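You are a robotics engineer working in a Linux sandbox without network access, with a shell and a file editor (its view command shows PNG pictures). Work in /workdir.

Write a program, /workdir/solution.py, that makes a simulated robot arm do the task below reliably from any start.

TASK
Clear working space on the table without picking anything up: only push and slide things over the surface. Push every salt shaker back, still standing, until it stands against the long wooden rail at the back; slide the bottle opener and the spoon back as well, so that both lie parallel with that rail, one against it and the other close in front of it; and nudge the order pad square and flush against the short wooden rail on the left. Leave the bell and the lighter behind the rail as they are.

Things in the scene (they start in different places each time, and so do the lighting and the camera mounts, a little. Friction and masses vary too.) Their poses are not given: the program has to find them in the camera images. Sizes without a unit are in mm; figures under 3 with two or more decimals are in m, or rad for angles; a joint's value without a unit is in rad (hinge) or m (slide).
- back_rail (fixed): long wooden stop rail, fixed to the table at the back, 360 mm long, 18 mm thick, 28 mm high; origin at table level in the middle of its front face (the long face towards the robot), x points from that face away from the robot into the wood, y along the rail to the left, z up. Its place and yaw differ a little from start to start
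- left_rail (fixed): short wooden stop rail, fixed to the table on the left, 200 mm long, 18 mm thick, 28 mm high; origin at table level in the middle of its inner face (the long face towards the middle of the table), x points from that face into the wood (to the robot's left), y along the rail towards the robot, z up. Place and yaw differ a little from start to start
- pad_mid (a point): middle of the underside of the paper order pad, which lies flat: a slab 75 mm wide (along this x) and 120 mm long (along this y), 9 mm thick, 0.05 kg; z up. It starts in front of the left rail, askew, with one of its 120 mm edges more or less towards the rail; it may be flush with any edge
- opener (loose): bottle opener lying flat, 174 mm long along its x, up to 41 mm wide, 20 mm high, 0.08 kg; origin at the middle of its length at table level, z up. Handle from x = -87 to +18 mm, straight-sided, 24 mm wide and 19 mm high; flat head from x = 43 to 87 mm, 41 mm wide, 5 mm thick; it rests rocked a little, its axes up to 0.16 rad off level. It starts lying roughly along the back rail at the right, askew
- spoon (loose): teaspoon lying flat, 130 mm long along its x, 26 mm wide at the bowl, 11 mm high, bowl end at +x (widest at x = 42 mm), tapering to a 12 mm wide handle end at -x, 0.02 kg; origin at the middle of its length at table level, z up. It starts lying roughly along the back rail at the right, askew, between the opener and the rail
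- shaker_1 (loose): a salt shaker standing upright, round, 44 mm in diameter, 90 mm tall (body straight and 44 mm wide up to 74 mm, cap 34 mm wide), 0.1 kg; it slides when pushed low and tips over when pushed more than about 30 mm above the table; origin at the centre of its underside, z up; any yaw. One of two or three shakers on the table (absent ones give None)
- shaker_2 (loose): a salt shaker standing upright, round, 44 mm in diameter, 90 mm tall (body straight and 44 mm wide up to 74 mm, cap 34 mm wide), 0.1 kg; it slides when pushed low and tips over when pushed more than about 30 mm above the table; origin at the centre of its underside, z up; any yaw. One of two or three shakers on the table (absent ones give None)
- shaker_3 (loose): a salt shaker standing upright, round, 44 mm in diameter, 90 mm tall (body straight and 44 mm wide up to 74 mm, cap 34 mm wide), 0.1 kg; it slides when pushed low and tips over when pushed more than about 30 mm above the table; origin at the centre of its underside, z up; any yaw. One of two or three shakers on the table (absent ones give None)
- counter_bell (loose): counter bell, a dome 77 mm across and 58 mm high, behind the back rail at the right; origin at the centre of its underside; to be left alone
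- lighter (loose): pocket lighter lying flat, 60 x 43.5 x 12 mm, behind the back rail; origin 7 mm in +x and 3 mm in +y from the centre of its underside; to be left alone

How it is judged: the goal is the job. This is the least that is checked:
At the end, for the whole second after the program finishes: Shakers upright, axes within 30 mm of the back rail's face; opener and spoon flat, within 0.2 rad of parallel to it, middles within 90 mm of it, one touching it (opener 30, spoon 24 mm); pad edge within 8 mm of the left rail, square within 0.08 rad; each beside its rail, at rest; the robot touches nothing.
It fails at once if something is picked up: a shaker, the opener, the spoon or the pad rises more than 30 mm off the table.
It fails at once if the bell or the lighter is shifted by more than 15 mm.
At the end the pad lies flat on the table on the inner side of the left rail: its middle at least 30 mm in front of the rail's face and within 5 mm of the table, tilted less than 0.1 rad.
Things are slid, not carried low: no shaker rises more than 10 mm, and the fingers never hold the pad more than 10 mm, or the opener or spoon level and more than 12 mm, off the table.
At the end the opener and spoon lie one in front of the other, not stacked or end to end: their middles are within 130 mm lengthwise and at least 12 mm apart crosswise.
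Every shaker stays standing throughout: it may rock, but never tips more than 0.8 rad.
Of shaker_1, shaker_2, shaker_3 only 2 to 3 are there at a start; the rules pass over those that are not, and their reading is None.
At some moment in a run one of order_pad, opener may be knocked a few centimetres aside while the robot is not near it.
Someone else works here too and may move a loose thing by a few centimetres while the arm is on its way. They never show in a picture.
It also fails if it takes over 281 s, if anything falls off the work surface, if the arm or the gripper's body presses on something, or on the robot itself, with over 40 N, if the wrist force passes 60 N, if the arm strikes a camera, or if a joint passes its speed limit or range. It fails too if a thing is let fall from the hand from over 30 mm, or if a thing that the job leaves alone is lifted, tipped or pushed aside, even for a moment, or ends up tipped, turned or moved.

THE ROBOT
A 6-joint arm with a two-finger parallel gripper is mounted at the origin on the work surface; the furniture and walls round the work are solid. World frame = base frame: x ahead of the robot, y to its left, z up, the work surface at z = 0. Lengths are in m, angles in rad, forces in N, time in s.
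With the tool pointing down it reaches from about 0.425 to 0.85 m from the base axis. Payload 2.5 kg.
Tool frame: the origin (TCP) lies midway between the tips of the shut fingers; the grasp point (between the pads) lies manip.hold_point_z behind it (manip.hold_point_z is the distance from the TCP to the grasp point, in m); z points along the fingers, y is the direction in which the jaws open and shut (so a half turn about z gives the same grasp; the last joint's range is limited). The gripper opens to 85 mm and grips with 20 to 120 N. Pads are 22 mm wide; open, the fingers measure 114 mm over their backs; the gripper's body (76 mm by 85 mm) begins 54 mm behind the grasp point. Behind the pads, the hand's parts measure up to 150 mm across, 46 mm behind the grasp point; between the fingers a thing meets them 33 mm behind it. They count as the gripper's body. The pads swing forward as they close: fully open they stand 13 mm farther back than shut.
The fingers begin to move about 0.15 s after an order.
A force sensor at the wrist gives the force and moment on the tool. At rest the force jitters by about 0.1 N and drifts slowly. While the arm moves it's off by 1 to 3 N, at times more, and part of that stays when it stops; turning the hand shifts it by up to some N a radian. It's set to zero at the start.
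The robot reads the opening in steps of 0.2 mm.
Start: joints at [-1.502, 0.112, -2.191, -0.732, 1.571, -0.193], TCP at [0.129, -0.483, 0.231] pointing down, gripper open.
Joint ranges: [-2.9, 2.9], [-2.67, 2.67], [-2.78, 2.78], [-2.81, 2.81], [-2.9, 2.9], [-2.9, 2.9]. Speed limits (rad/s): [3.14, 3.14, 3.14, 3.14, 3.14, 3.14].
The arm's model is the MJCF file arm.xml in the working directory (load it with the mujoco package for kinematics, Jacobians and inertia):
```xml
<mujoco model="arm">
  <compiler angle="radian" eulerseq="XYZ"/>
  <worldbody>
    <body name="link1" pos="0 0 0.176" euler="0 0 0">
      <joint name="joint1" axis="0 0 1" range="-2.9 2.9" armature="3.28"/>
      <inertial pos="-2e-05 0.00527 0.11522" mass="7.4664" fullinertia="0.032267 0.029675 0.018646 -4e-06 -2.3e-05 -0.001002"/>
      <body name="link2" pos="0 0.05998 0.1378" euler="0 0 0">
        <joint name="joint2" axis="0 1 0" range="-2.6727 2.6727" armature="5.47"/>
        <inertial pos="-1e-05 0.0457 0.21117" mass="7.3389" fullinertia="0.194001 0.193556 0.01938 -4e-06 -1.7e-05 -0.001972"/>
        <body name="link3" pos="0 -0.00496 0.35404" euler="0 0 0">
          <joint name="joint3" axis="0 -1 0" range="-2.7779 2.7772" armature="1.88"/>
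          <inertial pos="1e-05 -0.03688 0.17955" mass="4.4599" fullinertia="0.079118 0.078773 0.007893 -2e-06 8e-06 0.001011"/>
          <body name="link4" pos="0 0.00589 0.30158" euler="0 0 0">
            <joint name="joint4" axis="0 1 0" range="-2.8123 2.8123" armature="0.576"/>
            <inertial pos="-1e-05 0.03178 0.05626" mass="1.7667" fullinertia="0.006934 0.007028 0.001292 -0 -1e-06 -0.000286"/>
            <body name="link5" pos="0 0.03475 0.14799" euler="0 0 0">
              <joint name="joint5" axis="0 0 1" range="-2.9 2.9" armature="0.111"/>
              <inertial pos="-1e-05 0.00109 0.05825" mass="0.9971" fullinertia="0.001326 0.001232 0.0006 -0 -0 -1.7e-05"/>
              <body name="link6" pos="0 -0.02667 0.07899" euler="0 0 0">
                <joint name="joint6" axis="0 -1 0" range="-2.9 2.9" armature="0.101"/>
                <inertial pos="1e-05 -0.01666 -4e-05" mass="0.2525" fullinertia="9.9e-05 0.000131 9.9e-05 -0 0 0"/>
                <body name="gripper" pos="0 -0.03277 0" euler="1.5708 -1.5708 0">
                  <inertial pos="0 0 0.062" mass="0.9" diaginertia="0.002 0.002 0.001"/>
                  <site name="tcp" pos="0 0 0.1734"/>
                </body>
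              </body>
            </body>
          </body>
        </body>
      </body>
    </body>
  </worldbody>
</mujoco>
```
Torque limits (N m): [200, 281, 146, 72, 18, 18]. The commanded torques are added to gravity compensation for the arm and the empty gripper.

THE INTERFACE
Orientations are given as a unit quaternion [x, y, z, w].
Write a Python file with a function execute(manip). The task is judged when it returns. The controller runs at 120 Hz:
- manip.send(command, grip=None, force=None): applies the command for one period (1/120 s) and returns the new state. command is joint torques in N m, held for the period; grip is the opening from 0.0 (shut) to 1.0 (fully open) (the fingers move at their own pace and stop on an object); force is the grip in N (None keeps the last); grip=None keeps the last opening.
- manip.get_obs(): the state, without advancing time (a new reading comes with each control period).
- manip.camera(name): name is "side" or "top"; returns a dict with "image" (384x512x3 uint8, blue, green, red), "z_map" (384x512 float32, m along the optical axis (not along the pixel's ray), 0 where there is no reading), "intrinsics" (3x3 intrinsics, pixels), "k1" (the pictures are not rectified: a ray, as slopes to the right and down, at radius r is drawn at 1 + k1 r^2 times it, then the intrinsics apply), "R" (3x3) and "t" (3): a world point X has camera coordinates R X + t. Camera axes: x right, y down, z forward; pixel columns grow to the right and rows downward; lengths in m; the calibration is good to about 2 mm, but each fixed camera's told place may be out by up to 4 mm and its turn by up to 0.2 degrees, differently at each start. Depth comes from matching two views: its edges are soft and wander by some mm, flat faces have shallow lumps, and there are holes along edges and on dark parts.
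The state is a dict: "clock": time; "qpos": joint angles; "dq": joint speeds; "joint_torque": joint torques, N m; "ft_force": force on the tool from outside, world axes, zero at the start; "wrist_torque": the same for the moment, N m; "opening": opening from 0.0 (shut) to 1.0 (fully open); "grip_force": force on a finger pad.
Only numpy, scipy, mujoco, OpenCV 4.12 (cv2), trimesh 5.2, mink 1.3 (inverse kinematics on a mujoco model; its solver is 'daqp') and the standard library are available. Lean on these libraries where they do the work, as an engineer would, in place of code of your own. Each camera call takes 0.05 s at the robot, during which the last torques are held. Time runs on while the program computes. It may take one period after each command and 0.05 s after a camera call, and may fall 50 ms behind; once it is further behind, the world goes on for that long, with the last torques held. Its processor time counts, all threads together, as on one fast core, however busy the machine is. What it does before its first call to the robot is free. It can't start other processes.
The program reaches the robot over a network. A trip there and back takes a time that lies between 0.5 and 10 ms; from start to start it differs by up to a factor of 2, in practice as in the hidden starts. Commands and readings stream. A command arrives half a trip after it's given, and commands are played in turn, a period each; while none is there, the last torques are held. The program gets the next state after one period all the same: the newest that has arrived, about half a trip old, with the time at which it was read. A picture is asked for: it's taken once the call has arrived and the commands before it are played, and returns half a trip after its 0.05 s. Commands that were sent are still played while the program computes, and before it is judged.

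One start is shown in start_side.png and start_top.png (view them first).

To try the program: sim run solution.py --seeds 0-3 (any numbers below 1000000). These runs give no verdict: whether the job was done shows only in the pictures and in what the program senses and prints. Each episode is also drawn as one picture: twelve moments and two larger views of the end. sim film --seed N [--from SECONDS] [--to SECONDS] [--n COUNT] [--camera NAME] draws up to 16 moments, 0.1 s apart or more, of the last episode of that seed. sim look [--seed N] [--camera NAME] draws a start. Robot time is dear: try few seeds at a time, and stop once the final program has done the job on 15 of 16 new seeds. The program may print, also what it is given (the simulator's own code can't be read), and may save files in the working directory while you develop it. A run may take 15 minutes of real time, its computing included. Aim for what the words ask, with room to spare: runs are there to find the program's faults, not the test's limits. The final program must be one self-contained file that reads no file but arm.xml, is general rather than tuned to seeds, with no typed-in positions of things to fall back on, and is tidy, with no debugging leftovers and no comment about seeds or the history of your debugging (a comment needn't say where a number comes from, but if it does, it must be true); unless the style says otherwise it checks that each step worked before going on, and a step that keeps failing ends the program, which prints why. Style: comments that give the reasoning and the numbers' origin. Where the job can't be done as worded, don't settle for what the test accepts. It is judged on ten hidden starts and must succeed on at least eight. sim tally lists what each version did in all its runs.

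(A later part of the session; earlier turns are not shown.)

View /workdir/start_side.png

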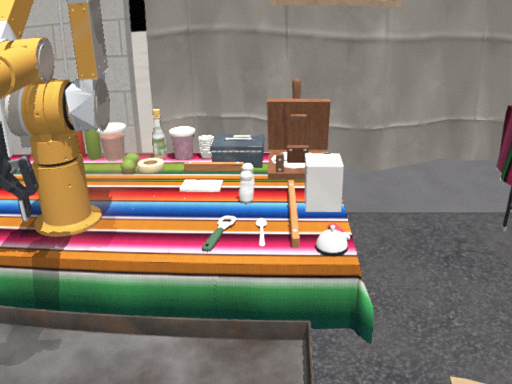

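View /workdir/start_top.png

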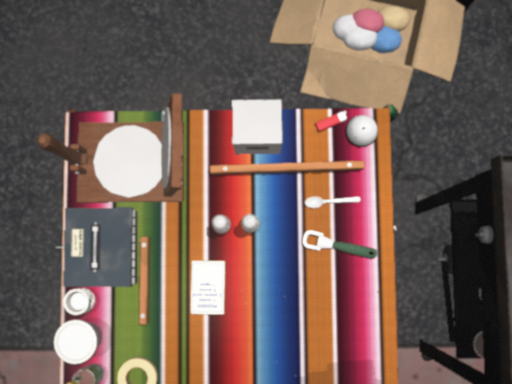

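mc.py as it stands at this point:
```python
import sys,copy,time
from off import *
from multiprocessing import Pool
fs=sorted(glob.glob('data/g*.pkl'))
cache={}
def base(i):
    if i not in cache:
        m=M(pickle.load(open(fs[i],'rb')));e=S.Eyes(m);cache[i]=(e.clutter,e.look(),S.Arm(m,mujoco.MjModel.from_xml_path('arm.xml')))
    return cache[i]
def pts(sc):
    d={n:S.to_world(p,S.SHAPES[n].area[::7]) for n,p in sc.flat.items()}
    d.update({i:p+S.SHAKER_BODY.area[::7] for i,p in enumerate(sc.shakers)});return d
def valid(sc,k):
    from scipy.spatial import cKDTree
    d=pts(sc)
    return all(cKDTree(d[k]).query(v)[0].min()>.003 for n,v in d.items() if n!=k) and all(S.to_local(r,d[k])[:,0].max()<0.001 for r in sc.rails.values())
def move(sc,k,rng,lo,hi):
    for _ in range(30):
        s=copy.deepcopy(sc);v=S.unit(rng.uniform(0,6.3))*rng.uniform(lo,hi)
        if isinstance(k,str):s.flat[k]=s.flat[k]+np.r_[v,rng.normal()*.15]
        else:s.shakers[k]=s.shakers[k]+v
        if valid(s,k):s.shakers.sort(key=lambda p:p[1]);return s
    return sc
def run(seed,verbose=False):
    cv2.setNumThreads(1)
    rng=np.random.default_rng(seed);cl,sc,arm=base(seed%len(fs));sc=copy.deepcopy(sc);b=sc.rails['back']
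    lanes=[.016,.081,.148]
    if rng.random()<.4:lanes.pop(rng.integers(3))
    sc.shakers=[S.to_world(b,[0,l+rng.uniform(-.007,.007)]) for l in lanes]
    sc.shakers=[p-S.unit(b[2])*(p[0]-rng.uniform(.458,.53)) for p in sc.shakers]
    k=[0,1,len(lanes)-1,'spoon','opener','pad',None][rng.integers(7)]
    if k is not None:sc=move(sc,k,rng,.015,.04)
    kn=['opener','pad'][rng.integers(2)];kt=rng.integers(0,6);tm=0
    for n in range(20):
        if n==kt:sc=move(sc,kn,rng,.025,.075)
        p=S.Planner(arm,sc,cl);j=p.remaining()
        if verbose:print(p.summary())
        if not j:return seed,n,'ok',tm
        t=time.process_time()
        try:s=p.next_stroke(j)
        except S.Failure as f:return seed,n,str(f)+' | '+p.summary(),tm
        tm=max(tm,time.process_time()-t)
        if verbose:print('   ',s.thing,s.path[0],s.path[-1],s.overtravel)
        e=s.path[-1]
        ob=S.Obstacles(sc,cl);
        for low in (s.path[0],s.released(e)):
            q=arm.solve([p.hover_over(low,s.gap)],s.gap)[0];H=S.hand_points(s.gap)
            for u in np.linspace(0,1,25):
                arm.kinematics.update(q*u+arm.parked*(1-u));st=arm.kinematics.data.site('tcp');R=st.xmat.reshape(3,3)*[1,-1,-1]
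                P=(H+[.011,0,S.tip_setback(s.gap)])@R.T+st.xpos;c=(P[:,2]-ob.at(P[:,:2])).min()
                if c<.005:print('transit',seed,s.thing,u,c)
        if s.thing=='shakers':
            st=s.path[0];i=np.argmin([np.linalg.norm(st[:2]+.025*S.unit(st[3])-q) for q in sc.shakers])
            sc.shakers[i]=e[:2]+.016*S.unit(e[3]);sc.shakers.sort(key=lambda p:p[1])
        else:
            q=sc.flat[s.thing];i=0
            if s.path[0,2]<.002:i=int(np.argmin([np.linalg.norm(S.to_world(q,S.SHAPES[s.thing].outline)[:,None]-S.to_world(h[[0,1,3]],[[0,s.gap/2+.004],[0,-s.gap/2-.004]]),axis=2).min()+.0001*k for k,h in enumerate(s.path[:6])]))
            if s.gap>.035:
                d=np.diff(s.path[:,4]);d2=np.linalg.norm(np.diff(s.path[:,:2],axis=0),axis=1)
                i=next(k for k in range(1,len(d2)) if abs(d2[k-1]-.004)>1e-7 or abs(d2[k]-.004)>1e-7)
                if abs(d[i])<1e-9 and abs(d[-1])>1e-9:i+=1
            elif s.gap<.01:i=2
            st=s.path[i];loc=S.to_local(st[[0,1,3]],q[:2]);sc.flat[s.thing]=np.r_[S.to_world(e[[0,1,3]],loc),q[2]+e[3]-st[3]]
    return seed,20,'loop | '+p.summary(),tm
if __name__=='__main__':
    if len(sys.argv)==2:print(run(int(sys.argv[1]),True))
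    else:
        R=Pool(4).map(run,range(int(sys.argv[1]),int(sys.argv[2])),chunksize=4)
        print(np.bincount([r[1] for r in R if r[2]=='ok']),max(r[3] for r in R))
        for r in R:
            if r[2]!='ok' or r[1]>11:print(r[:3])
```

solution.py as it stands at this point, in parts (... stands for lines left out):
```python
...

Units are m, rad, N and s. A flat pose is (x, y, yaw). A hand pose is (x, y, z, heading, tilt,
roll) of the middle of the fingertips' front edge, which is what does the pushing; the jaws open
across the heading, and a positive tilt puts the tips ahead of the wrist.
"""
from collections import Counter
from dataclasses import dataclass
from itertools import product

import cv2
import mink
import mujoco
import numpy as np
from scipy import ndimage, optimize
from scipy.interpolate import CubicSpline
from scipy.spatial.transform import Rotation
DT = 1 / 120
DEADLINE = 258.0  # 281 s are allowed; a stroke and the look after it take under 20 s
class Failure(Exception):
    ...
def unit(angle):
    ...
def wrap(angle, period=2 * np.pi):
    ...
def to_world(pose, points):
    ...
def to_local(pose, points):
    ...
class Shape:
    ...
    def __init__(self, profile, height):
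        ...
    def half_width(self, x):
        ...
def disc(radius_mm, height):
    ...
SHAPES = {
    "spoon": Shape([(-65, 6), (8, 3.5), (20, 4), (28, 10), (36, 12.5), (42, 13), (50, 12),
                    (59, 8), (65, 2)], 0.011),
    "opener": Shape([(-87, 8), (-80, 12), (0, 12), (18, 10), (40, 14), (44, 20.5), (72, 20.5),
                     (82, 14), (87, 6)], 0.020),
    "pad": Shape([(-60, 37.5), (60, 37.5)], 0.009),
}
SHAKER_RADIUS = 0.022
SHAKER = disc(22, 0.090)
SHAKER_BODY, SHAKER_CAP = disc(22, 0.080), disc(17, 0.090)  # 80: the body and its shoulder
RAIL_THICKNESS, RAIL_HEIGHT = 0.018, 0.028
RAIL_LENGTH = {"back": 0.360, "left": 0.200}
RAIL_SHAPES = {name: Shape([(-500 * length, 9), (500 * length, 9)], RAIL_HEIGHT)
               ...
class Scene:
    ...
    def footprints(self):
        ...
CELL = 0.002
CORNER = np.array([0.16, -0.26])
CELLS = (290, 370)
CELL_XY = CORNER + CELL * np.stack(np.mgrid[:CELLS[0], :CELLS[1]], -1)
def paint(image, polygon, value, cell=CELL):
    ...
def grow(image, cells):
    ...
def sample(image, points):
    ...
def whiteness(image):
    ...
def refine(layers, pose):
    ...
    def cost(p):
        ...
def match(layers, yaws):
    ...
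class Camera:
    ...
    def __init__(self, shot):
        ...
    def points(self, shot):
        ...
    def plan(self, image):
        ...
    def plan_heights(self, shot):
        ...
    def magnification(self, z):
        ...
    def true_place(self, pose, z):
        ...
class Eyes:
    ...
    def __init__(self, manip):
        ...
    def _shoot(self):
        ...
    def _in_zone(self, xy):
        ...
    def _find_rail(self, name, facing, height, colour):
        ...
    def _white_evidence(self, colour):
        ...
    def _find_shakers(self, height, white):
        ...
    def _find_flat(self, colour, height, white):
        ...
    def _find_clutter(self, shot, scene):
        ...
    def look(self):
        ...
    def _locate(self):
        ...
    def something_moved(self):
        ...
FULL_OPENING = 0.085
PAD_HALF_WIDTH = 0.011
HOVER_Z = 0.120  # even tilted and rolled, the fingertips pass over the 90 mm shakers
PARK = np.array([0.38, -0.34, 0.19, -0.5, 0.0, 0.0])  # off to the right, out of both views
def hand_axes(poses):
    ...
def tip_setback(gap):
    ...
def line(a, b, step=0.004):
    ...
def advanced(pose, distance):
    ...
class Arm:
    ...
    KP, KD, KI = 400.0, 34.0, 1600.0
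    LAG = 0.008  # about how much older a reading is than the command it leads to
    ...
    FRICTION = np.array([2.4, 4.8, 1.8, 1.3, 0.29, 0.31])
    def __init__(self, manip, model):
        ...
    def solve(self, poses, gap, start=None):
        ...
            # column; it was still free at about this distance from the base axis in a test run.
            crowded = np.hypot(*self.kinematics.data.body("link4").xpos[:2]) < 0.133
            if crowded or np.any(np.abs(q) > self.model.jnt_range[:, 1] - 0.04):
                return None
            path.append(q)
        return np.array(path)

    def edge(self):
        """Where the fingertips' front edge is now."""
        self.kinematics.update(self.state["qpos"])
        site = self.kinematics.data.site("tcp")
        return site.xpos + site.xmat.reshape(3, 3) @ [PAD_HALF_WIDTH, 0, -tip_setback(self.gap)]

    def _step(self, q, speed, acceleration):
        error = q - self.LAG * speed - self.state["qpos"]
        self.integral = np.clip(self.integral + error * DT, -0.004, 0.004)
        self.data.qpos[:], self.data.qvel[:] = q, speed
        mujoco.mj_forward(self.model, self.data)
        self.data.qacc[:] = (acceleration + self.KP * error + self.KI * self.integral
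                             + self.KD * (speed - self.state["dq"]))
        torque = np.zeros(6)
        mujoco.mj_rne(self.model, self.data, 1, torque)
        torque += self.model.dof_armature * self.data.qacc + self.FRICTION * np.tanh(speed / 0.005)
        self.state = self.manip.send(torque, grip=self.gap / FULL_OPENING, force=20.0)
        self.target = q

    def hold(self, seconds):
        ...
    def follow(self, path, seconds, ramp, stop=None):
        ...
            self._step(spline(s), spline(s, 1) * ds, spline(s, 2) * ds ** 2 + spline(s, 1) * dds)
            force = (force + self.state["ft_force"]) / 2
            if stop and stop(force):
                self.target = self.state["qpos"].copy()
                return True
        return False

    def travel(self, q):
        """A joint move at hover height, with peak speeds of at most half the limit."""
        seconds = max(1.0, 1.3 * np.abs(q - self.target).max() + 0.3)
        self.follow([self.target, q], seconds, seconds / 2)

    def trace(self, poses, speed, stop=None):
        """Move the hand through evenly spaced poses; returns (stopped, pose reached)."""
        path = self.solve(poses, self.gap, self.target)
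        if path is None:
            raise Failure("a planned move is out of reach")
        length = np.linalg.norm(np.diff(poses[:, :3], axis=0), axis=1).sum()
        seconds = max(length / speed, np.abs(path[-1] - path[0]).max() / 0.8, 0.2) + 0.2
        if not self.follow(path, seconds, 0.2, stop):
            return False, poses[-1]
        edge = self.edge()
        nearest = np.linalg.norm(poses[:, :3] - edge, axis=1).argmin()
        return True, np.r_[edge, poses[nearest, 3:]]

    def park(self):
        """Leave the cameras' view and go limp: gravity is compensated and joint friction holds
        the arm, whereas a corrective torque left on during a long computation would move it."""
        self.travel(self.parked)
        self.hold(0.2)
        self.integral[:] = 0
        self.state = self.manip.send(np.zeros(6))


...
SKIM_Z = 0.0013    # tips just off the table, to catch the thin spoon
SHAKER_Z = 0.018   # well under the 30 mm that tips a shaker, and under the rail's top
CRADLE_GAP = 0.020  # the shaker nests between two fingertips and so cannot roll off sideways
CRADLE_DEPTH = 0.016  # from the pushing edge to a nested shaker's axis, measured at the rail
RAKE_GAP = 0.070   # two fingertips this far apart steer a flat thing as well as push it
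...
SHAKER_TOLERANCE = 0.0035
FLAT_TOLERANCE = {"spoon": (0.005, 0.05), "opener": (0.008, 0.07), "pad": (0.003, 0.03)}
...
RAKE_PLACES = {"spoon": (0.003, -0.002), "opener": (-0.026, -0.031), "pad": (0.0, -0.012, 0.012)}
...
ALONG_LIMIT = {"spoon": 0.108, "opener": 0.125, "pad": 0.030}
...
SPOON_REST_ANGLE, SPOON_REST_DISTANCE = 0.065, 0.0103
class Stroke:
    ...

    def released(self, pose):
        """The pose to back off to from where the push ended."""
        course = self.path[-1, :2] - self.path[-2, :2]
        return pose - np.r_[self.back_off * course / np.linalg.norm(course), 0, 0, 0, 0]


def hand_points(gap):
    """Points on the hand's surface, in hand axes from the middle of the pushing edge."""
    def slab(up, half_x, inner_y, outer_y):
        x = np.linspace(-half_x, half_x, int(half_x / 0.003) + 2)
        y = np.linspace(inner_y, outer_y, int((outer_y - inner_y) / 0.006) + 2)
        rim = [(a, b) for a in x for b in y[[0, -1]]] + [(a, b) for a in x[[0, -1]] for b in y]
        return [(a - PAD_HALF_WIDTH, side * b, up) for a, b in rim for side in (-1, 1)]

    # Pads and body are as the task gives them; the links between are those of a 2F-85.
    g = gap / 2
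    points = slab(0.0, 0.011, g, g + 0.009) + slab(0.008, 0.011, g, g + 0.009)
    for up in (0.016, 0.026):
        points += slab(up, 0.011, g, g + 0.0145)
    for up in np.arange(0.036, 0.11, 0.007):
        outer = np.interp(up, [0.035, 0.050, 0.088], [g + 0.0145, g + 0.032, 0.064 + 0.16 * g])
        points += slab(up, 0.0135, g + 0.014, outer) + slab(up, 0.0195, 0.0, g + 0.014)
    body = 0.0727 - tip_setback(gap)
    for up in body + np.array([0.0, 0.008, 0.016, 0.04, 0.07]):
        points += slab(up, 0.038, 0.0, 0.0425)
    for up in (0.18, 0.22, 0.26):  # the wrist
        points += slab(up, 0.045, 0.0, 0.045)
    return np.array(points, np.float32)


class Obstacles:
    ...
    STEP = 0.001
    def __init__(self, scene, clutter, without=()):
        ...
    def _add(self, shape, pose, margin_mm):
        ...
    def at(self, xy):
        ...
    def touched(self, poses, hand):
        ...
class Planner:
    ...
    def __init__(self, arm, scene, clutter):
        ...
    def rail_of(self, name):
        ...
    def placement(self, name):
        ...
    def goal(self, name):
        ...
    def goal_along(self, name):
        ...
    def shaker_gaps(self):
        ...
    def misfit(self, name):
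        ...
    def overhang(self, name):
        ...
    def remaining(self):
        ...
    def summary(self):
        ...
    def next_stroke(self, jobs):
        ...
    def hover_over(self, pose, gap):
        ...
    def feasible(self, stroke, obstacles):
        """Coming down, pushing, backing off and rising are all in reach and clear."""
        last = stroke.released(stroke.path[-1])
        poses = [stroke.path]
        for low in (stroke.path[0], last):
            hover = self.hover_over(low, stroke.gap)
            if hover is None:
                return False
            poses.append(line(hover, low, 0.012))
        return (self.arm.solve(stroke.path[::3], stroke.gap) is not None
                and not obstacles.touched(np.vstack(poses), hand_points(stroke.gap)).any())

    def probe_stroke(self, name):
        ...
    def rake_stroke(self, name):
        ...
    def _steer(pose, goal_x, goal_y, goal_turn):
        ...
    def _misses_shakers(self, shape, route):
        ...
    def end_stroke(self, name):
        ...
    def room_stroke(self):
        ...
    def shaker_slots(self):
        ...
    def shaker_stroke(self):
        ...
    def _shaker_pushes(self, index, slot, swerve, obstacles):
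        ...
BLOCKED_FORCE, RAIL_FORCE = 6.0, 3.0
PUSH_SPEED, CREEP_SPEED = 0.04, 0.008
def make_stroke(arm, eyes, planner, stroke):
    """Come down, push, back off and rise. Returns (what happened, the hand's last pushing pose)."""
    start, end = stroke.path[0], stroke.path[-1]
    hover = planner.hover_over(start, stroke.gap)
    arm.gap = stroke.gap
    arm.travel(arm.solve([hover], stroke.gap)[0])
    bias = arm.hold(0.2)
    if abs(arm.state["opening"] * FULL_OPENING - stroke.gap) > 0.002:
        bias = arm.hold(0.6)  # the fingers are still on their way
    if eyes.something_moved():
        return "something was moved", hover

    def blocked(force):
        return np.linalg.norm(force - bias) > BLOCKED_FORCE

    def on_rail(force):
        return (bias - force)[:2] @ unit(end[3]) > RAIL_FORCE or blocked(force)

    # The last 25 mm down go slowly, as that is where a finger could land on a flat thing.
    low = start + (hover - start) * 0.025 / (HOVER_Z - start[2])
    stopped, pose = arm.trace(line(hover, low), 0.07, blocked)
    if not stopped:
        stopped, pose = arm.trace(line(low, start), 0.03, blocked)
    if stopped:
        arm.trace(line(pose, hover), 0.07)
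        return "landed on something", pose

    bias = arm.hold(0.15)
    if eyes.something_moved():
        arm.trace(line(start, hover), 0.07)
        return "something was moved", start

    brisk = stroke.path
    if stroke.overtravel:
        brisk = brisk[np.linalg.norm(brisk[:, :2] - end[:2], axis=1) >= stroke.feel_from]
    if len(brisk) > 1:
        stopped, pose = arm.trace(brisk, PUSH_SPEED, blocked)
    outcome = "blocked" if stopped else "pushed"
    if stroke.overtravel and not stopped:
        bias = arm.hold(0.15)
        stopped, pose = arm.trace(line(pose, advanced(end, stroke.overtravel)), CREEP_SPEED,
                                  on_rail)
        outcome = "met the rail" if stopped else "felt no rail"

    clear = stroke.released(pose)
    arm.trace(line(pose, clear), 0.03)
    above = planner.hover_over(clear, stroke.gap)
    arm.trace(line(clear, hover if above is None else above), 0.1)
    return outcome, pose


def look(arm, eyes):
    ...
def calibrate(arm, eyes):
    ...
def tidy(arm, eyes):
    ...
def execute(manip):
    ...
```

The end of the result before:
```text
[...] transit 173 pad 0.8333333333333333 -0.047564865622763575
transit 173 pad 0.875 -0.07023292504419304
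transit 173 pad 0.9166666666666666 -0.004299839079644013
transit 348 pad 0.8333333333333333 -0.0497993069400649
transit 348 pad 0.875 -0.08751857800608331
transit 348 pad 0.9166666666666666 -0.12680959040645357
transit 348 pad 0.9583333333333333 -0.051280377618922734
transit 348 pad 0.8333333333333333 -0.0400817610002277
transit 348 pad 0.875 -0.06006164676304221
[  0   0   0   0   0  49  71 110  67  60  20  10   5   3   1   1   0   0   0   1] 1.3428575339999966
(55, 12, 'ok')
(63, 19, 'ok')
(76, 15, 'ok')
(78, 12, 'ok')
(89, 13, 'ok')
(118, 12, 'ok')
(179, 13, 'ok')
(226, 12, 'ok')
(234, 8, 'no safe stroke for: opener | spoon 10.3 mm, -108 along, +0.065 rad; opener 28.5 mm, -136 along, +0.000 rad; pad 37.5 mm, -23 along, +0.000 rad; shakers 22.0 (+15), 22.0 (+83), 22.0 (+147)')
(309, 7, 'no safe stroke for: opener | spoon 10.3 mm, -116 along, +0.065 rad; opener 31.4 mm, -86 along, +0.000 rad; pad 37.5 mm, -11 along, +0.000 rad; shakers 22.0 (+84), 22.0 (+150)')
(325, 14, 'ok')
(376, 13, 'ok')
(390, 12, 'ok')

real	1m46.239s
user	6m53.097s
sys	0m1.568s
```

```bash
cd /workdir; python - <<'E'
s=open('solution.py').read()
def rep(a,b):
    global s
    assert s.count(a)==1,(s.count(a),a); s=s.replace(a,b)
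a=s.index("    def edge(self):");b=s.index("    def _step(")
s=s[:a]+'''    def pose_at(self, q, gap):
        """The hand pose for joint angles q."""
        self.kinematics.update(q)
        site = self.kinematics.data.site("tcp")
        axes = site.xmat.reshape(3, 3) * [1, -1, -1]
        heading, roll, pitch = Rotation.from_matrix(axes).as_euler("ZXY")
        return np.r_[site.xpos + axes @ [PAD_HALF_WIDTH, 0, tip_setback(gap)], heading, -pitch, roll]

    def way_from_park(self, q):
        """Swing round early and reach out late, so as to pass inside the tall things behind."""
        s = np.linspace(0, 1, 21)[:, None]
        return self.parked + (q - self.parked) * np.hstack([1 - (1 - s) ** 2] + [s ** 2] * 5)

'''+s[b:]
a=s.index("    def travel(self, q):");b=s.index("    def trace(")
s=s[:a]+'''    def travel(self, path):
        """A brisk move above the things, with peak joint speeds of about half the limit."""
        seconds = max(1.0, 1.5 * np.abs(path[-1] - path[0]).max() + 0.3)
        self.follow(path, seconds, seconds / 2)

'''+s[b:]
rep("edge = self.edge()",'edge = self.pose_at(self.state["qpos"], self.gap)[:3]')
rep("self.travel(self.parked)","self.travel(self.way_from_park(self.target)[::-1])")
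rep("arm.travel(arm.solve([hover], stroke.gap)[0])","arm.travel(arm.way_from_park(arm.solve([hover], stroke.gap)[0]))")
rep('''            poses.append(line(hover, low, 0.012))
''','''            way = self.arm.way_from_park(self.arm.solve([hover], stroke.gap)[0])
            poses += [line(hover, low, 0.012), [self.arm.pose_at(q, stroke.gap) for q in way]]
''')
rep('''"""Coming down, pushing, backing off and rising are all in reach and clear."""''','''"""The way there, coming down, pushing, rising and the way back are in reach and clear."""''')
rep('''        last = stroke.released(stroke.path[-1])
        poses = [stroke.path]
''','''        hand = hand_points(stroke.gap)
        if (obstacles.touched(stroke.path, hand).any()
                or self.arm.solve(stroke.path[::3], stroke.gap) is None):
            return False
        last = stroke.released(stroke.path[-1])
        poses = []
''')
rep('''        return (self.arm.solve(stroke.path[::3], stroke.gap) is not None
                and not obstacles.touched(np.vstack(poses), hand_points(stroke.gap)).any())
''','''        return not obstacles.touched(np.vstack(poses), hand).any()
''')
rep("from itertools import product","from functools import lru_cache\nfrom itertools import product")
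rep("def hand_points(gap):","@lru_cache\ndef hand_points(gap):")
open('solution.py','w').write(s)
m=open('mc.py').read()
m=m.replace("arm.kinematics.update(q*u+arm.parked*(1-u))","arm.kinematics.update(arm.parked+(q-arm.parked)*np.r_[1-(1-u)**2,[u*u]*5])")
open('mc.py','w').write(m)
E
export OMP_NUM_THREADS=1 OPENBLAS_NUM_THREADS=1; time python mc.py 0 300;  python mc.py 63 | cut -c1-190; awk 'length>100{print FILENAME":"NR}' solution.py; sed -n '/^# Planning/,$p' solution.py
```

```text
transit 264 pad 0.6666666666666666 0.0002812484350459554
transit 103 pad 0.6666666666666666 -0.010300343459915706
[ 0  0  0  0  0 33 45 83 47 48 16  8  3  2  0  1] 0.5242158060000008
(0, 7, 'no safe stroke for: pad | spoon 10.3 mm, -108 along, +0.065 rad; opener 50.5 mm, -120 along, +0.000 rad; pad 37.5 mm, -84 along, +0.000 rad; shakers 22.0 (+12), 22.0 (+76), 22.0 (+141)')
(12, 6, 'no safe stroke for: pad | spoon 10.3 mm, -108 along, +0.065 rad; opener 50.5 mm, -120 along, +0.000 rad; pad 37.5 mm, -84 along, +0.000 rad; shakers 22.0 (+12), 22.0 (+77)')
(55, 12, 'ok')
(63, 20, 'loop | spoon 10.3 mm, -108 along, +0.065 rad; opener 50.5 mm, -124 along, +0.000 rad; pad 37.5 mm, +8 along, -0.000 rad; shakers 22.0 (-0), 85.4 (+60), 22.0 (+155)')
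(76, 15, 'ok')
(78, 13, 'no safe stroke for: shakers | spoon 10.3 mm, -108 along, +0.065 rad; opener 43.2 mm, -58 along, +0.000 rad; pad 37.5 mm, -23 along, +0.000 rad; shakers 52.3 (+46), 42.2 (+96), 32.6 (+160)')
(89, 13, 'ok')
(118, 12, 'ok')
(126, 6, 'no safe stroke for: pad | spoon 10.3 mm, -108 along, +0.065 rad; opener 50.5 mm, -118 along, +0.000 rad; pad 37.5 mm, -65 along, +0.000 rad; shakers 22.0 (+75), 22.0 (+155)')
(127, 5, 'no safe stroke for: pad | spoon 10.3 mm, -108 along, +0.065 rad; opener 50.5 mm, -125 along, +0.000 rad; pad 37.5 mm, -75 along, +0.000 rad; shakers 22.0 (+13), 22.0 (+145)')
(153, 7, 'no safe stroke for: pad | spoon 10.3 mm, -116 along, +0.065 rad; opener 50.5 mm, -125 along, +0.000 rad; pad 37.5 mm, -59 along, -0.000 rad; shakers 22.0 (+14), 22.0 (+78), 22.0 (+153)')
(154, 8, 'no safe stroke for: pad | spoon 10.3 mm, -108 along, +0.065 rad; opener 50.5 mm, -125 along, +0.000 rad; pad 37.5 mm, -60 along, +0.000 rad; shakers 22.0 (+13), 22.0 (+77), 22.0 (+144)')
(156, 5, 'no safe stroke for: pad | spoon 10.3 mm, -108 along, +0.065 rad; opener 50.5 mm, -120 along, +0.000 rad; pad 37.5 mm, -75 along, +0.000 rad; shakers 22.0 (+62), 22.0 (+142)')
(165, 8, 'no safe stroke for: pad | spoon 10.3 mm, -116 along, +0.065 rad; opener 50.5 mm, -125 along, +0.000 rad; pad 33.7 mm, -68 along, +0.000 rad; shakers 22.0 (+17), 22.0 (+85), 22.0 (+154)')
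(177, 9, 'no safe stroke for: pad | spoon 10.3 mm, -116 along, +0.065 rad; opener 50.5 mm, -125 along, +0.000 rad; pad 37.3 mm, -57 along, +0.000 rad; shakers 22.0 (+13), 22.0 (+88), 22.0 (+152)')
(179, 13, 'ok')
(187, 5, 'no safe stroke for: pad | spoon 10.3 mm, -108 along, +0.065 rad; opener 50.5 mm, -125 along, +0.000 rad; pad 37.5 mm, -65 along, +0.000 rad; shakers 22.0 (+16), 22.0 (+128)')
(226, 12, 'ok')
(234, 8, 'no safe stroke for: opener | spoon 10.3 mm, -108 along, +0.065 rad; opener 28.5 mm, -136 along, +0.000 rad; pad 37.5 mm, -23 along, +0.000 rad; shakers 22.0 (+15), 22.0 (+83), 22.0 (+147)')
(273, 6, 'no safe stroke for: pad | spoon 10.3 mm, -116 along, +0.065 rad; opener 50.5 mm, -125 along, +0.000 rad; pad 37.5 mm, -79 along, +0.000 rad; shakers 22.0 (+18), 22.0 (+153)')
spoon 53.9 mm, -115 along, -0.153 rad; opener 157.7 mm, -128 along, +0.112 rad; pad 108.0 mm, +8 along, -0.278 rad; shakers 157.5 (+42), 126.8 (+77), 115.7 (+148)
    spoon [ 0.519 -0.054  0.001 -0.093 -0.1    0.   ] [ 0.57  -0.051  0.001  0.125 -0.1    0.   ] 0.004
spoon 10.3 mm, -108 along, +0.065 rad; opener 157.7 mm, -128 along, +0.112 rad; pad 108.0 mm, +8 along, -0.278 rad; shakers 157.5 (+42), 126.8 (+77), 115.7 (+148)
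    opener [ 0.414 -0.094  0.001  0.052 -0.1    0.   ] [ 0.526 -0.094  0.001 -0.06  -0.1    0.   ] 0.0
spoon 10.3 mm, -108 along, +0.065 rad; opener 50.5 mm, -125 along, +0.000 rad; pad 108.0 mm, +8 along, -0.278 rad; shakers 157.5 (+42), 126.8 (+77), 115.7 (+148)
    pad [ 0.319  0.227  0.001  1.249 -0.1    0.   ] [ 0.335  0.303  0.001  1.526 -0.1    0.   ] 0.004
spoon 10.3 mm, -108 along, +0.065 rad; opener 84.6 mm, -124 along, -0.293 rad; pad 37.5 mm, +8 along, -0.000 rad; shakers 157.5 (+42), 126.8 (+77), 115.7 (+148)
    opener [ 0.478 -0.085  0.001 -0.353 -0.1    0.   ] [ 0.526 -0.093  0.001 -0.06  -0.1    0.   ] 0.0
spoon 10.3 mm, -108 along, +0.065 rad; opener 50.5 mm, -124 along, +0.000 rad; pad 37.5 mm, +8 along, -0.000 rad; shakers 157.5 (+42), 126.8 (+77), 115.7 (+148)
    shakers [ 0.46   0.207  0.018  0.009  0.33  -0.18 ] [ 0.543  0.207  0.018  0.009  0.33  -0.18 ] 0.0
spoon 10.3 mm, -108 along, +0.065 rad; opener 50.5 mm, -124 along, +0.000 rad; pad 37.5 mm, +8 along, -0.000 rad; shakers 157.5 (+42), 126.8 (+77), 41.7 (+152)
    shakers [ 0.534  0.206  0.018  0.072  0.33  -0.18 ] [ 0.55   0.207  0.018  0.072  0.33  -0.18 ] 0.0
spoon 10.3 mm, -108 along, +0.065 rad; opener 50.5 mm, -124 along, +0.000 rad; pad 37.5 mm, +8 along, -0.000 rad; shakers 157.5 (+42), 126.8 (+77), 34.3 (+153)
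    shakers [ 0.541  0.206  0.018  0.095  0.42  -0.18 ] [ 0.559  0.207  0.018  0.095  0.42  -0.18 ] 0.0
spoon 10.3 mm, -108 along, +0.065 rad; opener 50.5 mm, -124 along, +0.000 rad; pad 37.5 mm, +8 along, -0.000 rad; shakers 157.5 (+42), 126.8 (+77), 25.5 (+154)
    shakers [ 0.55   0.204  0.018  0.204  0.33  -0.18 ] [ 0.563  0.206  0.018  0.204  0.33  -0.18 ] 0.005
spoon 10.3 mm, -108 along, +0.065 rad; opener 50.5 mm, -124 along, +0.000 rad; pad 37.5 mm, +8 along, -0.000 rad; shakers 157.5 (+42), 126.8 (+77), 22.0 (+155)
    shakers [ 0.418  0.117  0.018 -0.652  0.42   0.   ] [ 0.434  0.105  0.018 -0.652  0.42   0.   ] 0.0
spoon 10.3 mm, -108 along, +0.065 rad; opener 50.5 mm, -124 along, +0.000 rad; pad 37.5 mm, +8 along, -0.000 rad; shakers 148.6 (+36), 126.8 (+77), 22.0 (+155)
    shakers [ 0.448  0.147  0.018 -0.434  0.42  -0.35 ] [ 0.466  0.138  0.018 -0.434  0.42  -0.35 ] 0.0
spoon 10.3 mm, -108 along, +0.065 rad; opener 50.5 mm, -124 along, +0.000 rad; pad 37.5 mm, +8 along, -0.000 rad; shakers 148.6 (+36), 116.8 (+73), 22.0 (+155)
    shakers [ 0.427  0.111  0.018 -0.648  0.42   0.   ] [ 0.443  0.099  0.018 -0.648  0.42   0.   ] 0.0
spoon 10.3 mm, -108 along, +0.065 rad; opener 50.5 mm, -124 along, +0.000 rad; pad 37.5 mm, +8 along, -0.000 rad; shakers 139.7 (+29), 116.8 (+73), 22.0 (+155)
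    shakers [ 0.458  0.142  0.018 -0.433  0.42  -0.35 ] [ 0.483  0.13   0.018 -0.433  0.42  -0.35 ] 0.0
spoon 10.3 mm, -108 along, +0.065 rad; opener 50.5 mm, -124 along, +0.000 rad; pad 37.5 mm, +8 along, -0.000 rad; shakers 139.7 (+29), 99.4 (+65), 22.0 (+155)
    shakers [ 0.433  0.099  0.018 -0.41   0.42   0.   ] [ 0.451  0.091  0.018 -0.41   0.42   0.   ] 0.0
spoon 10.3 mm, -108 along, +0.065 rad; opener 50.5 mm, -124 along, +0.000 rad; pad 37.5 mm, +8 along, -0.000 rad; shakers 129.5 (+25), 99.4 (+65), 22.0 (+155)
    shakers [ 0.446  0.1    0.018 -0.653  0.42   0.   ] [ 0.458  0.09   0.018 -0.653  0.42   0.   ] 0.0
spoon 10.3 mm, -108 along, +0.065 rad; opener 50.5 mm, -124 along, +0.000 rad; pad 37.5 mm, +8 along, -0.000 rad; shakers 123.8 (+21), 99.4 (+65), 22.0 (+155)
    shakers [ 0.475  0.134  0.018 -0.414  0.42  -0.35 ] [ 0.497  0.124  0.018 -0.414  0.42  -0.35 ] 0.0
spoon 10.3 mm, -108 along, +0.065 rad; opener 50.5 mm, -124 along, +0.000 rad; pad 37.5 mm, +8 along, -0.000 rad; shakers 123.8 (+21), 85.4 (+60), 22.0 (+155)
    shakers [ 0.447  0.085  0.018 -0.166  0.33   0.   ] [ 0.462  0.082  0.018 -0.166  0.33   0.   ] 0.0
spoon 10.3 mm, -108 along, +0.065 rad; opener 50.5 mm, -124 along, +0.000 rad; pad 37.5 mm, +8 along, -0.000 rad; shakers 116.9 (+21), 85.4 (+60), 22.0 (+155)
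    shakers [ 0.458  0.095  0.018 -0.67   0.42   0.18 ] [ 0.477  0.08   0.018 -0.67   0.42   0.18 ] 0.0
spoon 10.3 mm, -108 along, +0.065 rad; opener 50.5 mm, -124 along, +0.000 rad; pad 37.5 mm, +8 along, -0.000 rad; shakers 105.0 (+12), 85.4 (+60), 22.0 (+155)
    shakers [ 0.465  0.074  0.018 -0.137  0.42   0.   ] [ 0.481  0.072  0.018 -0.137  0.42   0.   ] 0.0
spoon 10.3 mm, -108 along, +0.065 rad; opener 50.5 mm, -124 along, +0.000 rad; pad 37.5 mm, +8 along, -0.000 rad; shakers 98.0 (+11), 85.4 (+60), 22.0 (+155)
    shakers [ 0.473  0.079  0.018 -0.392  0.33   0.35 ] [ 0.502  0.067  0.018 -0.392  0.33   0.35 ] 0.0
spoon 10.3 mm, -108 along, +0.065 rad; opener 50.5 mm, -124 along, +0.000 rad; pad 37.5 mm, +8 along, -0.000 rad; shakers 77.1 (+4), 85.4 (+60), 22.0 (+155)
    shakers [ 0.492  0.064  0.018 -0.111  0.33   0.35 ] [ 0.556  0.056  0.018 -0.111  0.33   0.35 ] 0.005
(63, 20, 'loop | spoon 10.3 mm, -108 along, +0.065 rad; opener 50.5 mm, -124 along, +0.000 rad; pad 37.5 mm, +8 along, -0.000 rad; shakers 22.0 (-0), 85.4 (+60), 22.0 (+155)', 0.292591449999
solution.py:446
# Planning
# ---------------------------------------------------------------------------------------------

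SKIM_Z = 0.0013    # tips just off the table, to catch the thin spoon
SHAKER_Z = 0.018   # well under the 30 mm that tips a shaker, and under the rail's top
CRADLE_GAP = 0.020  # the shaker nests between two fingertips and so cannot roll off sideways
CRADLE_DEPTH = 0.016  # from the pushing edge to a nested shaker's axis, measured at the rail
RAKE_GAP = 0.070   # two fingertips this far apart steer a flat thing as well as push it
# What counts as in place, well inside what the task allows and above the 1 mm and 0.02 rad by
# which looks differ: a shaker's gap to the rail, and a flat thing's extra distance and turn.
SHAKER_TOLERANCE = 0.0035
FLAT_TOLERANCE = {"spoon": (0.005, 0.05), "opener": (0.008, 0.07), "pad": (0.003, 0.03)}
# Where along each flat thing the middle of the hand may go, best first. The fingers must be on
# either side of its weight: on the spoon's bowl and handle, and both on the opener's handle.
RAKE_PLACES = {"spoon": (0.003, -0.002), "opener": (-0.026, -0.031), "pad": (0.0, -0.012, 0.012)}
# How far from the rail's middle each may end: the spoon and the pad with their whole length on
# it, the longer opener level with the spoon.
ALONG_LIMIT = {"spoon": 0.108, "opener": 0.125, "pad": 0.030}
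# Lying against a rail with its 26 mm bowl and 12 mm handle end, 107 mm apart, the spoon is
# turned by this much and its middle is this far from the face.
SPOON_REST_ANGLE, SPOON_REST_DISTANCE = 0.065, 0.0103


@dataclass
class Stroke:
    thing: str
    gap: float
    path: np.ndarray         # hand poses from touch-down to the planned end
    overtravel: float = 0.0  # if above 0, feel on for the rail up to this far past that end
    feel_from: float = 0.005  # ...beginning to creep this far before it
    back_off: float = 0.008  # so as not to drag the thing up when rising

    def released(self, pose):
        """The pose to back off to from where the push ended."""
        course = self.path[-1, :2] - self.path[-2, :2]
        return pose - np.r_[self.back_off * course / np.linalg.norm(course), 0, 0, 0, 0]


@lru_cache
def hand_points(gap):
    """Points on the hand's surface, in hand axes from the middle of the pushing edge."""
    def slab(up, half_x, inner_y, outer_y):
        x = np.linspace(-half_x, half_x, int(half_x / 0.003) + 2)
        y = np.linspace(inner_y, outer_y, int((outer_y - inner_y) / 0.006) + 2)
        rim = [(a, b) for a in x for b in y[[0, -1]]] + [(a, b) for a in x[[0, -1]] for b in y]
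        return [(a - PAD_HALF_WIDTH, side * b, up) for a, b in rim for side in (-1, 1)]

    # Pads and body are as the task gives them; the links between are those of a 2F-85.
    g = gap / 2
    points = slab(0.0, 0.011, g, g + 0.009) + slab(0.008, 0.011, g, g + 0.009)
    for up in (0.016, 0.026):
        points += slab(up, 0.011, g, g + 0.0145)
    for up in np.arange(0.036, 0.11, 0.007):
        outer = np.interp(up, [0.035, 0.050, 0.088], [g + 0.0145, g + 0.032, 0.064 + 0.16 * g])
        points += slab(up, 0.0135, g + 0.014, outer) + slab(up, 0.0195, 0.0, g + 0.014)
    body = 0.0727 - tip_setback(gap)
    for up in body + np.array([0.0, 0.008, 0.016, 0.04, 0.07]):
        points += slab(up, 0.038, 0.0, 0.0425)
    for up in (0.18, 0.22, 0.26):  # the wrist
        points += slab(up, 0.045, 0.0, 0.045)
    return np.array(points, np.float32)


class Obstacles:
    """A height map, in 1 mm cells, of what the hand must not touch, with margins included."""

    STEP = 0.001

    def __init__(self, scene, clutter, without=()):
        size = tuple(round(n * CELL / self.STEP) for n in CELLS)
        self.height = np.zeros(size, np.float32)
        cells = np.round((clutter[:, :2] - CORNER) / self.STEP).astype(int)
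        inside = np.all((cells >= 0) & (cells < size), axis=1)
        np.maximum.at(self.height, tuple(cells[inside].T), clutter[inside, 2] + 0.005)
        self.height = grow(self.height, 8)  # depth edges wander and have holes
        for name, (shape, pose) in scene.footprints().items():
            if name in without:
                continue
            if shape is SHAKER:  # a wider berth: a brush high up would tip it
                self._add(SHAKER_BODY, pose, 5)
                self._add(SHAKER_CAP, pose, 5)
            else:
                self._add(shape, pose, 1 if name in scene.rails else 2)

    def _add(self, shape, pose, margin_mm):
        layer = paint(np.zeros_like(self.height), to_world(pose, shape.outline),
                      shape.height + 0.001, self.STEP)
        self.height = np.maximum(self.height, grow(layer, margin_mm))

    def at(self, xy):
        cells = ((xy - CORNER) / self.STEP + 0.5).astype(np.int32)
        return self.height[np.clip(cells[..., 0], 0, self.height.shape[0] - 1),
                           np.clip(cells[..., 1], 0, self.height.shape[1] - 1)]

    def touched(self, poses, hand):
        """For each pose, whether the hand is inside an obstacle."""
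        points = hand @ hand_axes(poses).transpose(0, 2, 1) + poses[:, None, :3]
        height = self.at(points[..., :2])
        return np.any((height > 0) & (points[..., 2] < height), axis=1)


class Planner:
    """Says what is left to do in a scene and finds a stroke for it that touches nothing else."""

    def __init__(self, arm, scene, clutter):
        self.arm, self.scene, self.clutter = arm, scene, clutter
        self.back = scene.rails["back"]

    # What is left to do

    def rail_of(self, name):
        return self.scene.rails["left" if name == "pad" else "back"]

    def placement(self, name):
        """A flat thing's distance from its rail, its place along it, and its turn from it."""
        rail = self.rail_of(name)
        pose = self.scene.flat[name]
        depth, along = to_local(rail, pose[:2])
        turn = wrap(pose[2] - rail[2] - np.pi / 2, np.pi / 2 if name == "pad" else np.pi)
        return -depth, along, turn

    def goal(self, name):
        """The distance from the rail and the turn at which a flat thing should end."""
        if name == "spoon":
            bowl_left = np.sin(self.scene.flat[name][2] - self.back[2]) > 0
            return SPOON_REST_DISTANCE, SPOON_REST_ANGLE if bowl_left else -SPOON_REST_ANGLE
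        if name == "opener":
            # The spoon's bowl, half the opener's head, and 4 mm so that it cannot ride up.
            return 0.026 + 0.0205 + 0.004, 0.0
        long_edge = abs(np.cos(self.scene.flat[name][2] - self.scene.rails["left"][2])) < 0.707
< truncated lines 196-315 >
...s_shakers(shape, route):
                routes.append(route)

        # Leaning the wrist ahead makes the pushing edge the lowest point and keeps the thing from
        # climbing the fingers. A steeper lean at first gives the arm room close to its base.
        for lean, route, place, standoff in product((-0.1, -0.25, -0.4, -0.6), routes,
                                                    RAKE_PLACES[name], (0.008, 0.004)):
            x = place + np.array([-1, 1]) * (gap / 2 + 0.004)
            y = side * shape.half_width(x)
            facing = np.arctan2(y[1] - y[0], x[1] - x[0]) - side * np.pi / 2
            path = np.array([np.r_[to_world(p, [place, y.mean()]), SKIM_Z, p[2] + facing, tilt, 0]
                             for p, tilt in zip(route, np.linspace(lean, -0.1, len(route)))])
            path[:, 3] += rail[2] + wrap(path[0, 3] - rail[2]) - path[0, 3]
            standoff += (-0.1 - lean) * shape.height  # the leaning face meets its top edge first
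            lead_in = [advanced(path[0], -d) for d in np.arange(standoff, 0.002, -0.004)]
            # The pad and the spoon are pushed until the rail is felt; the opener stops short.
            stroke = Stroke(name, gap, np.vstack([lead_in, path]),
                            0.0 if name == "opener" else 0.004)
            if self.feasible(stroke, obstacles):
                return stroke
        return None

    @staticmethod
    def _steer(pose, goal_x, goal_y, goal_turn):
        """A route (in the rail's frame) that two pushing fingers can hold a thing to.

        It heads within 0.3 rad of the fingers' normal, which friction can supply, and turns on
        a radius of 45 mm or more, so that the inner finger never has to pull.
        """
        travel = max(goal_x - pose[0], 0.045 * abs(goal_turn - pose[2]), 0.006)
        count = int(np.ceil(travel / 0.004))
        step = travel / count
        route = [pose]
        for left in range(count, 0, -1):
            x, y, turn = route[-1]
            wanted = np.arctan2(goal_y - y, max(left * step - 0.01, 0.01))
            course = np.clip(wanted, turn - 0.3, turn + 0.3).clip(-1.0, 1.0)
            change = np.clip(goal_turn - turn, -step / 0.045, step / 0.045)
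            route.append(np.array([x + step, y + step * np.tan(course), turn + change]))
        return np.array(route)

    def _misses_shakers(self, shape, route):
        """No shaker comes within 3 mm of the moving thing, unless it is so near already."""
        outlines = np.array([to_world(pose, shape.outline) for pose in route])
        for xy in self.scene.shakers:
            apart = np.linalg.norm(outlines - xy, axis=2).min(axis=1)
            if apart.min() < min(SHAKER_RADIUS + 0.003, apart[0] - 0.001):
                return False
        return True

    def end_stroke(self, name):
        """Push the opener or the pad on its end, if it lies too far along its rail."""
        pose, shape = self.scene.flat[name], SHAPES[name]
        _, along, turn = self.placement(name)
        shift = self.goal_along(name) - along
        if name == "spoon" or abs(shift) < 0.015:  # the spoon's ends are too thin to push
            return None
        heading = self.rail_of(name)[2] + turn + np.sign(shift) * np.pi / 2
        to_end = -((to_world(pose, shape.outline) - pose[:2]) @ unit(heading)).min()
        obstacles = Obstacles(self.scene, self.clutter, without=[name])
        gap = 0.008  # narrow enough to nest the opener's rounded end
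        for roll, lean in product((0.0, 0.2, -0.2), (-0.1, -0.2, -0.35, 0.0)):
            z = SKIM_Z + abs(roll) * 0.013  # rolling dips the outer corner, 13 mm out
            touch = advanced(np.r_[pose[:2], z, heading, lean, roll], -to_end)
            # A push on the end does not steer, so any skew grows: 40 mm at most between looks.
            path = line(advanced(touch, -0.008), advanced(touch, min(abs(shift), 0.04)))
            stroke = Stroke(name, gap, path)
            route = [pose + np.r_[p[:2] - touch[:2], 0] for p in path[2:]]
            if self._misses_shakers(shape, route) and self.feasible(stroke, obstacles):
                return stroke
        return None

    def room_stroke(self):
        """Draw the opener 35 mm away from the rail, its handle loose between the open fingers.

        Set crosswise like this a finger needs only its thickness behind the handle, not its width.
        """
        pose = self.scene.flat["opener"]
        obstacles = Obstacles(self.scene, self.clutter, without=["opener"])
        heading = self.back[2] + np.pi / 2 + self.placement("opener")[2]
        away = np.r_[unit(heading + np.pi / 2), 0, 0, 0, 0]
        for place, gap in product((-0.020, -0.030, -0.010, -0.040), (0.034, 0.030)):
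            start = advanced(np.r_[to_world(pose, [place, 0]), 0.005, heading, 0, 0],
                             PAD_HALF_WIDTH)
            stroke = Stroke("opener", gap, line(start, start + 0.035 * away), back_off=0.003)
            route = [pose + np.r_[p[:2] - start[:2], 0] for p in stroke.path]
            if self._misses_shakers(SHAPES["opener"], route) and self.feasible(stroke, obstacles):
                return stroke
        return None

    def shaker_slots(self):
        """Places along the rail near where the shakers are, well apart and clear of the tools."""
        slots = np.array([to_local(self.back, xy)[1] for xy in self.scene.shakers])
        loose = np.array(self.shaker_gaps()) > SHAKER_TOLERANCE
        tools = max(to_local(self.back, to_world(self.scene.flat[name], SHAPES[name].outline))
                    [:, 1].max() for name in ("spoon", "opener"))
        highest = RAIL_LENGTH["back"] / 2 - SHAKER_RADIUS
        lowest = tools + SHAKER_RADIUS + 0.006
        spacing = np.clip((highest - lowest) / (len(slots) - 1), 0.052, 0.064)
        lowest = min(lowest, highest - spacing * (len(slots) - 1))
        for _ in range(30):
            for i in range(len(slots) - 1):
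                overlap = max(0, spacing - slots[i + 1] + slots[i])
                slots[i:i + 2] += overlap / 2 * np.array([-1, 1]) * loose[i:i + 2]
            slots[loose] = slots[loose].clip(lowest, highest)
        return slots

    def shaker_stroke(self):
        """The shaker push that gains most ground, aimed straight at its slot if any such does."""
        jobs = [(index, slot, Obstacles(self.scene, self.clutter, without=[index]))
                for index, (gap, slot) in enumerate(zip(self.shaker_gaps(), self.shaker_slots()))
                if gap > SHAKER_TOLERANCE]
        for swerves in ((0.0,), (-0.25, 0.25), (-0.5, 0.5, -0.8, 0.8)):
            options = [(merit, stroke, obstacles) for index, slot, obstacles in jobs
                       for swerve in swerves
                       for merit, stroke in self._shaker_pushes(index, slot, swerve, obstacles)]
            for _, stroke, obstacles in sorted(options, key=lambda option: -option[0]):
                if self.feasible(stroke, obstacles):
                    return stroke
        return None

    def _shaker_pushes(self, index, slot, swerve, obstacles):
        """Yield (merit, stroke) for each way of holding the hand, pushing as far as is clear.

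        Upright, the hand would meet the shaker's top before the fingertips met its foot, so it
        is tilted: the links, 8.5 mm proud of the pads 38 mm up, clear it from 0.22 rad on, and
        from 0.28 rad if the hand is rolled. It is also wider than the lanes between shakers, so
        it rolls aside to pass a neighbour or else stops short, and the shakers advance in turns.
        """
        xy, gap = self.scene.shakers[index], self.shaker_gaps()[index]
        goal = to_world(self.back, [-SHAKER_RADIUS, slot])
        direct = np.arctan2(slot - to_local(self.back, xy)[1], gap)
        course = np.clip(np.clip(direct, -0.7, 0.7) + swerve, -1.2, 1.2)
        heading, to_rail = self.back[2] + course, gap / np.cos(course)
        travel = np.linspace(-0.009, to_rail, int(to_rail / 0.004) + 4)
        centres = xy + travel[:, None] * unit(heading)

        # The shaker's own way ends where it would run into something, or leave the rail's length.
        front = centres[:, None] + 0.016 * unit(heading + np.linspace(-1.3, 1.3, 9)).T
        blocked = (obstacles.at(front) > 0).any(axis=1) & (travel > 0)
        for other in np.delete(self.scene.shakers, index, axis=0):
            least = min(2 * SHAKER_RADIUS + 0.006, np.linalg.norm(xy - other) - 0.0005)
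            blocked |= (np.linalg.norm(centres - other, axis=1) < least) & (travel > 0)
        blocked[-1] |= abs(to_local(self.back, centres[-1])[1]) > RAIL_LENGTH["back"] / 2 - 0.012

        hand = hand_points(CRADLE_GAP)
        for tilt, roll in [*product((0.42, 0.33), (0.0, 0.18, -0.18, 0.35, -0.35)), (0.26, 0.0)]:
            path = np.c_[centres - CRADLE_DEPTH * unit(heading),
                         np.tile([SHAKER_Z, heading, tilt, roll], (len(travel), 1))]
            if self.arm.solve(path[:1], CRADLE_GAP) is None:
                continue
            stops = np.flatnonzero(blocked | obstacles.touched(path, hand))
            count = stops[0] if len(stops) else len(path)
            if count == len(path):
                gain, overtravel = 0.2 - abs(to_local(self.back, centres[-1])[1] - slot), 0.005
            else:
                left = np.linalg.norm(centres[:count] - goal, axis=1)
                count = left.argmin() + 1 if count else 0
                gain, overtravel = np.linalg.norm(xy - goal) - left.min(initial=np.inf), 0.0
            if count > 3 and gain > 0.006:
                yield (gain + 0.03 * (tilt - abs(roll)),
                       Stroke("shakers", CRADLE_GAP, path[:count], overtravel))


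# ---------------------------------------------------------------------------------------------
# The job
# ---------------------------------------------------------------------------------------------

# Sliding any of the things takes under 1 N. The wrist reading is off by up to 3 N in brisk moves
# and about 1 N when creeping, so these forces mean that something is in the way.
BLOCKED_FORCE, RAIL_FORCE = 6.0, 3.0
PUSH_SPEED, CREEP_SPEED = 0.04, 0.008


def make_stroke(arm, eyes, planner, stroke):
    """Come down, push, back off and rise. Returns (what happened, the hand's last pushing pose)."""
    start, end = stroke.path[0], stroke.path[-1]
    hover = planner.hover_over(start, stroke.gap)
    arm.gap = stroke.gap
    arm.travel(arm.way_from_park(arm.solve([hover], stroke.gap)[0]))
    bias = arm.hold(0.2)
    if abs(arm.state["opening"] * FULL_OPENING - stroke.gap) > 0.002:
        bias = arm.hold(0.6)  # the fingers are still on their way
    if eyes.something_moved():
        return "something was moved", hover

    def blocked(force):
        return np.linalg.norm(force - bias) > BLOCKED_FORCE

    def on_rail(force):
        return (bias - force)[:2] @ unit(end[3]) > RAIL_FORCE or blocked(force)

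    # The last 25 mm down go slowly, as that is where a finger could land on a flat thing.
    low = start + (hover - start) * 0.025 / (HOVER_Z - start[2])
    stopped, pose = arm.trace(line(hover, low), 0.07, blocked)
    if not stopped:
        stopped, pose = arm.trace(line(low, start), 0.03, blocked)
    if stopped:
        arm.trace(line(pose, hover), 0.07)
        return "landed on something", pose

    bias = arm.hold(0.15)
    if eyes.something_moved():
        arm.trace(line(start, hover), 0.07)
        return "something was moved", start

    brisk = stroke.path
    if stroke.overtravel:
        brisk = brisk[np.linalg.norm(brisk[:, :2] - end[:2], axis=1) >= stroke.feel_from]
    if len(brisk) > 1:
        stopped, pose = arm.trace(brisk, PUSH_SPEED, blocked)
    outcome = "blocked" if stopped else "pushed"
    if stroke.overtravel and not stopped:
        bias = arm.hold(0.15)
        stopped, pose = arm.trace(line(pose, advanced(end, stroke.overtravel)), CREEP_SPEED,
                                  on_rail)
        outcome = "met the rail" if stopped else "felt no rail"

    clear = stroke.released(pose)
    arm.trace(line(pose, clear), 0.03)
    above = planner.hover_over(clear, stroke.gap)
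    arm.trace(line(clear, hover if above is None else above), 0.1)
    return outcome, pose


def look(arm, eyes):
    arm.park()
    scene = eyes.look()
    return Planner(arm, scene, eyes.clutter + np.r_[eyes.offset, 0])


def calibrate(arm, eyes):
    """Touch both rails: where they are felt, less where they are seen, is the camera's error."""
    normals, errors = [], []
    for name, rail in eyes.rails.items():
        for _ in range(3):
            planner = look(arm, eyes)
            outcome, pose = make_stroke(arm, eyes, planner, planner.probe_stroke(name))
            print(f"{arm.state['clock']:5.1f} s  {name} rail: {outcome}")
            if outcome == "met the rail":
                break
        else:
            raise Failure(f"could not touch the {name} rail")
        normals.append(unit(rail[2]))
        errors.append(to_local(rail, pose[:2])[0])
    eyes.offset = np.linalg.solve(normals, errors)
    print("camera error {:+.1f}, {:+.1f} mm".format(*eyes.offset * 1000))


def tidy(arm, eyes):
    """Look and push until two looks in a row find everything in place."""
    setbacks = Counter()
    last_thing, last_jobs, shaker_count = None, None, None
    while True:
        planner = look(arm, eyes)
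        print(f"{arm.state['clock']:5.1f} s  {planner.summary()}")
        shaker_count = shaker_count or len(planner.scene.shakers)
        if not 2 <= shaker_count <= len(planner.scene.shakers):
            raise Failure("a shaker is missing or no longer standing")
        jobs = planner.remaining()
        if not jobs:
            if last_jobs == {} or arm.state["clock"] > DEADLINE:
                return
            last_thing, last_jobs = None, jobs
            arm.hold(2.0)  # let things come to rest, and see that they stay put
            continue
        if last_thing in jobs and jobs[last_thing] > last_jobs[last_thing] - 0.003:
            setbacks[last_thing] += 1
            if setbacks[last_thing] > 4:
                raise Failure(f"five strokes have brought the {last_thing} no nearer")
        if arm.state["clock"] > DEADLINE:
            raise Failure("out of time with work left on: " + ", ".join(jobs))
        stroke = planner.next_stroke(jobs)
        outcome, _ = make_stroke(arm, eyes, planner, stroke)
        print(f"{arm.state['clock']:5.1f} s  {stroke.thing}: {outcome}")
        last_thing, last_jobs = stroke.thing, jobs


def execute(manip):
    model = mujoco.MjModel.from_xml_path("arm.xml")
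    model.opt.gravity[:] = 0  # the robot adds gravity compensation itself
    arm = Arm(manip, model)
    try:
        eyes = Eyes(manip)
        calibrate(arm, eyes)
        tidy(arm, eyes)
        print("done: everything is in place")
    except Failure as failure:
        arm.hold(0.3)
        print("stopped:", failure)

real	1m16.237s
user	4m53.690s
sys	0m1.597s
```

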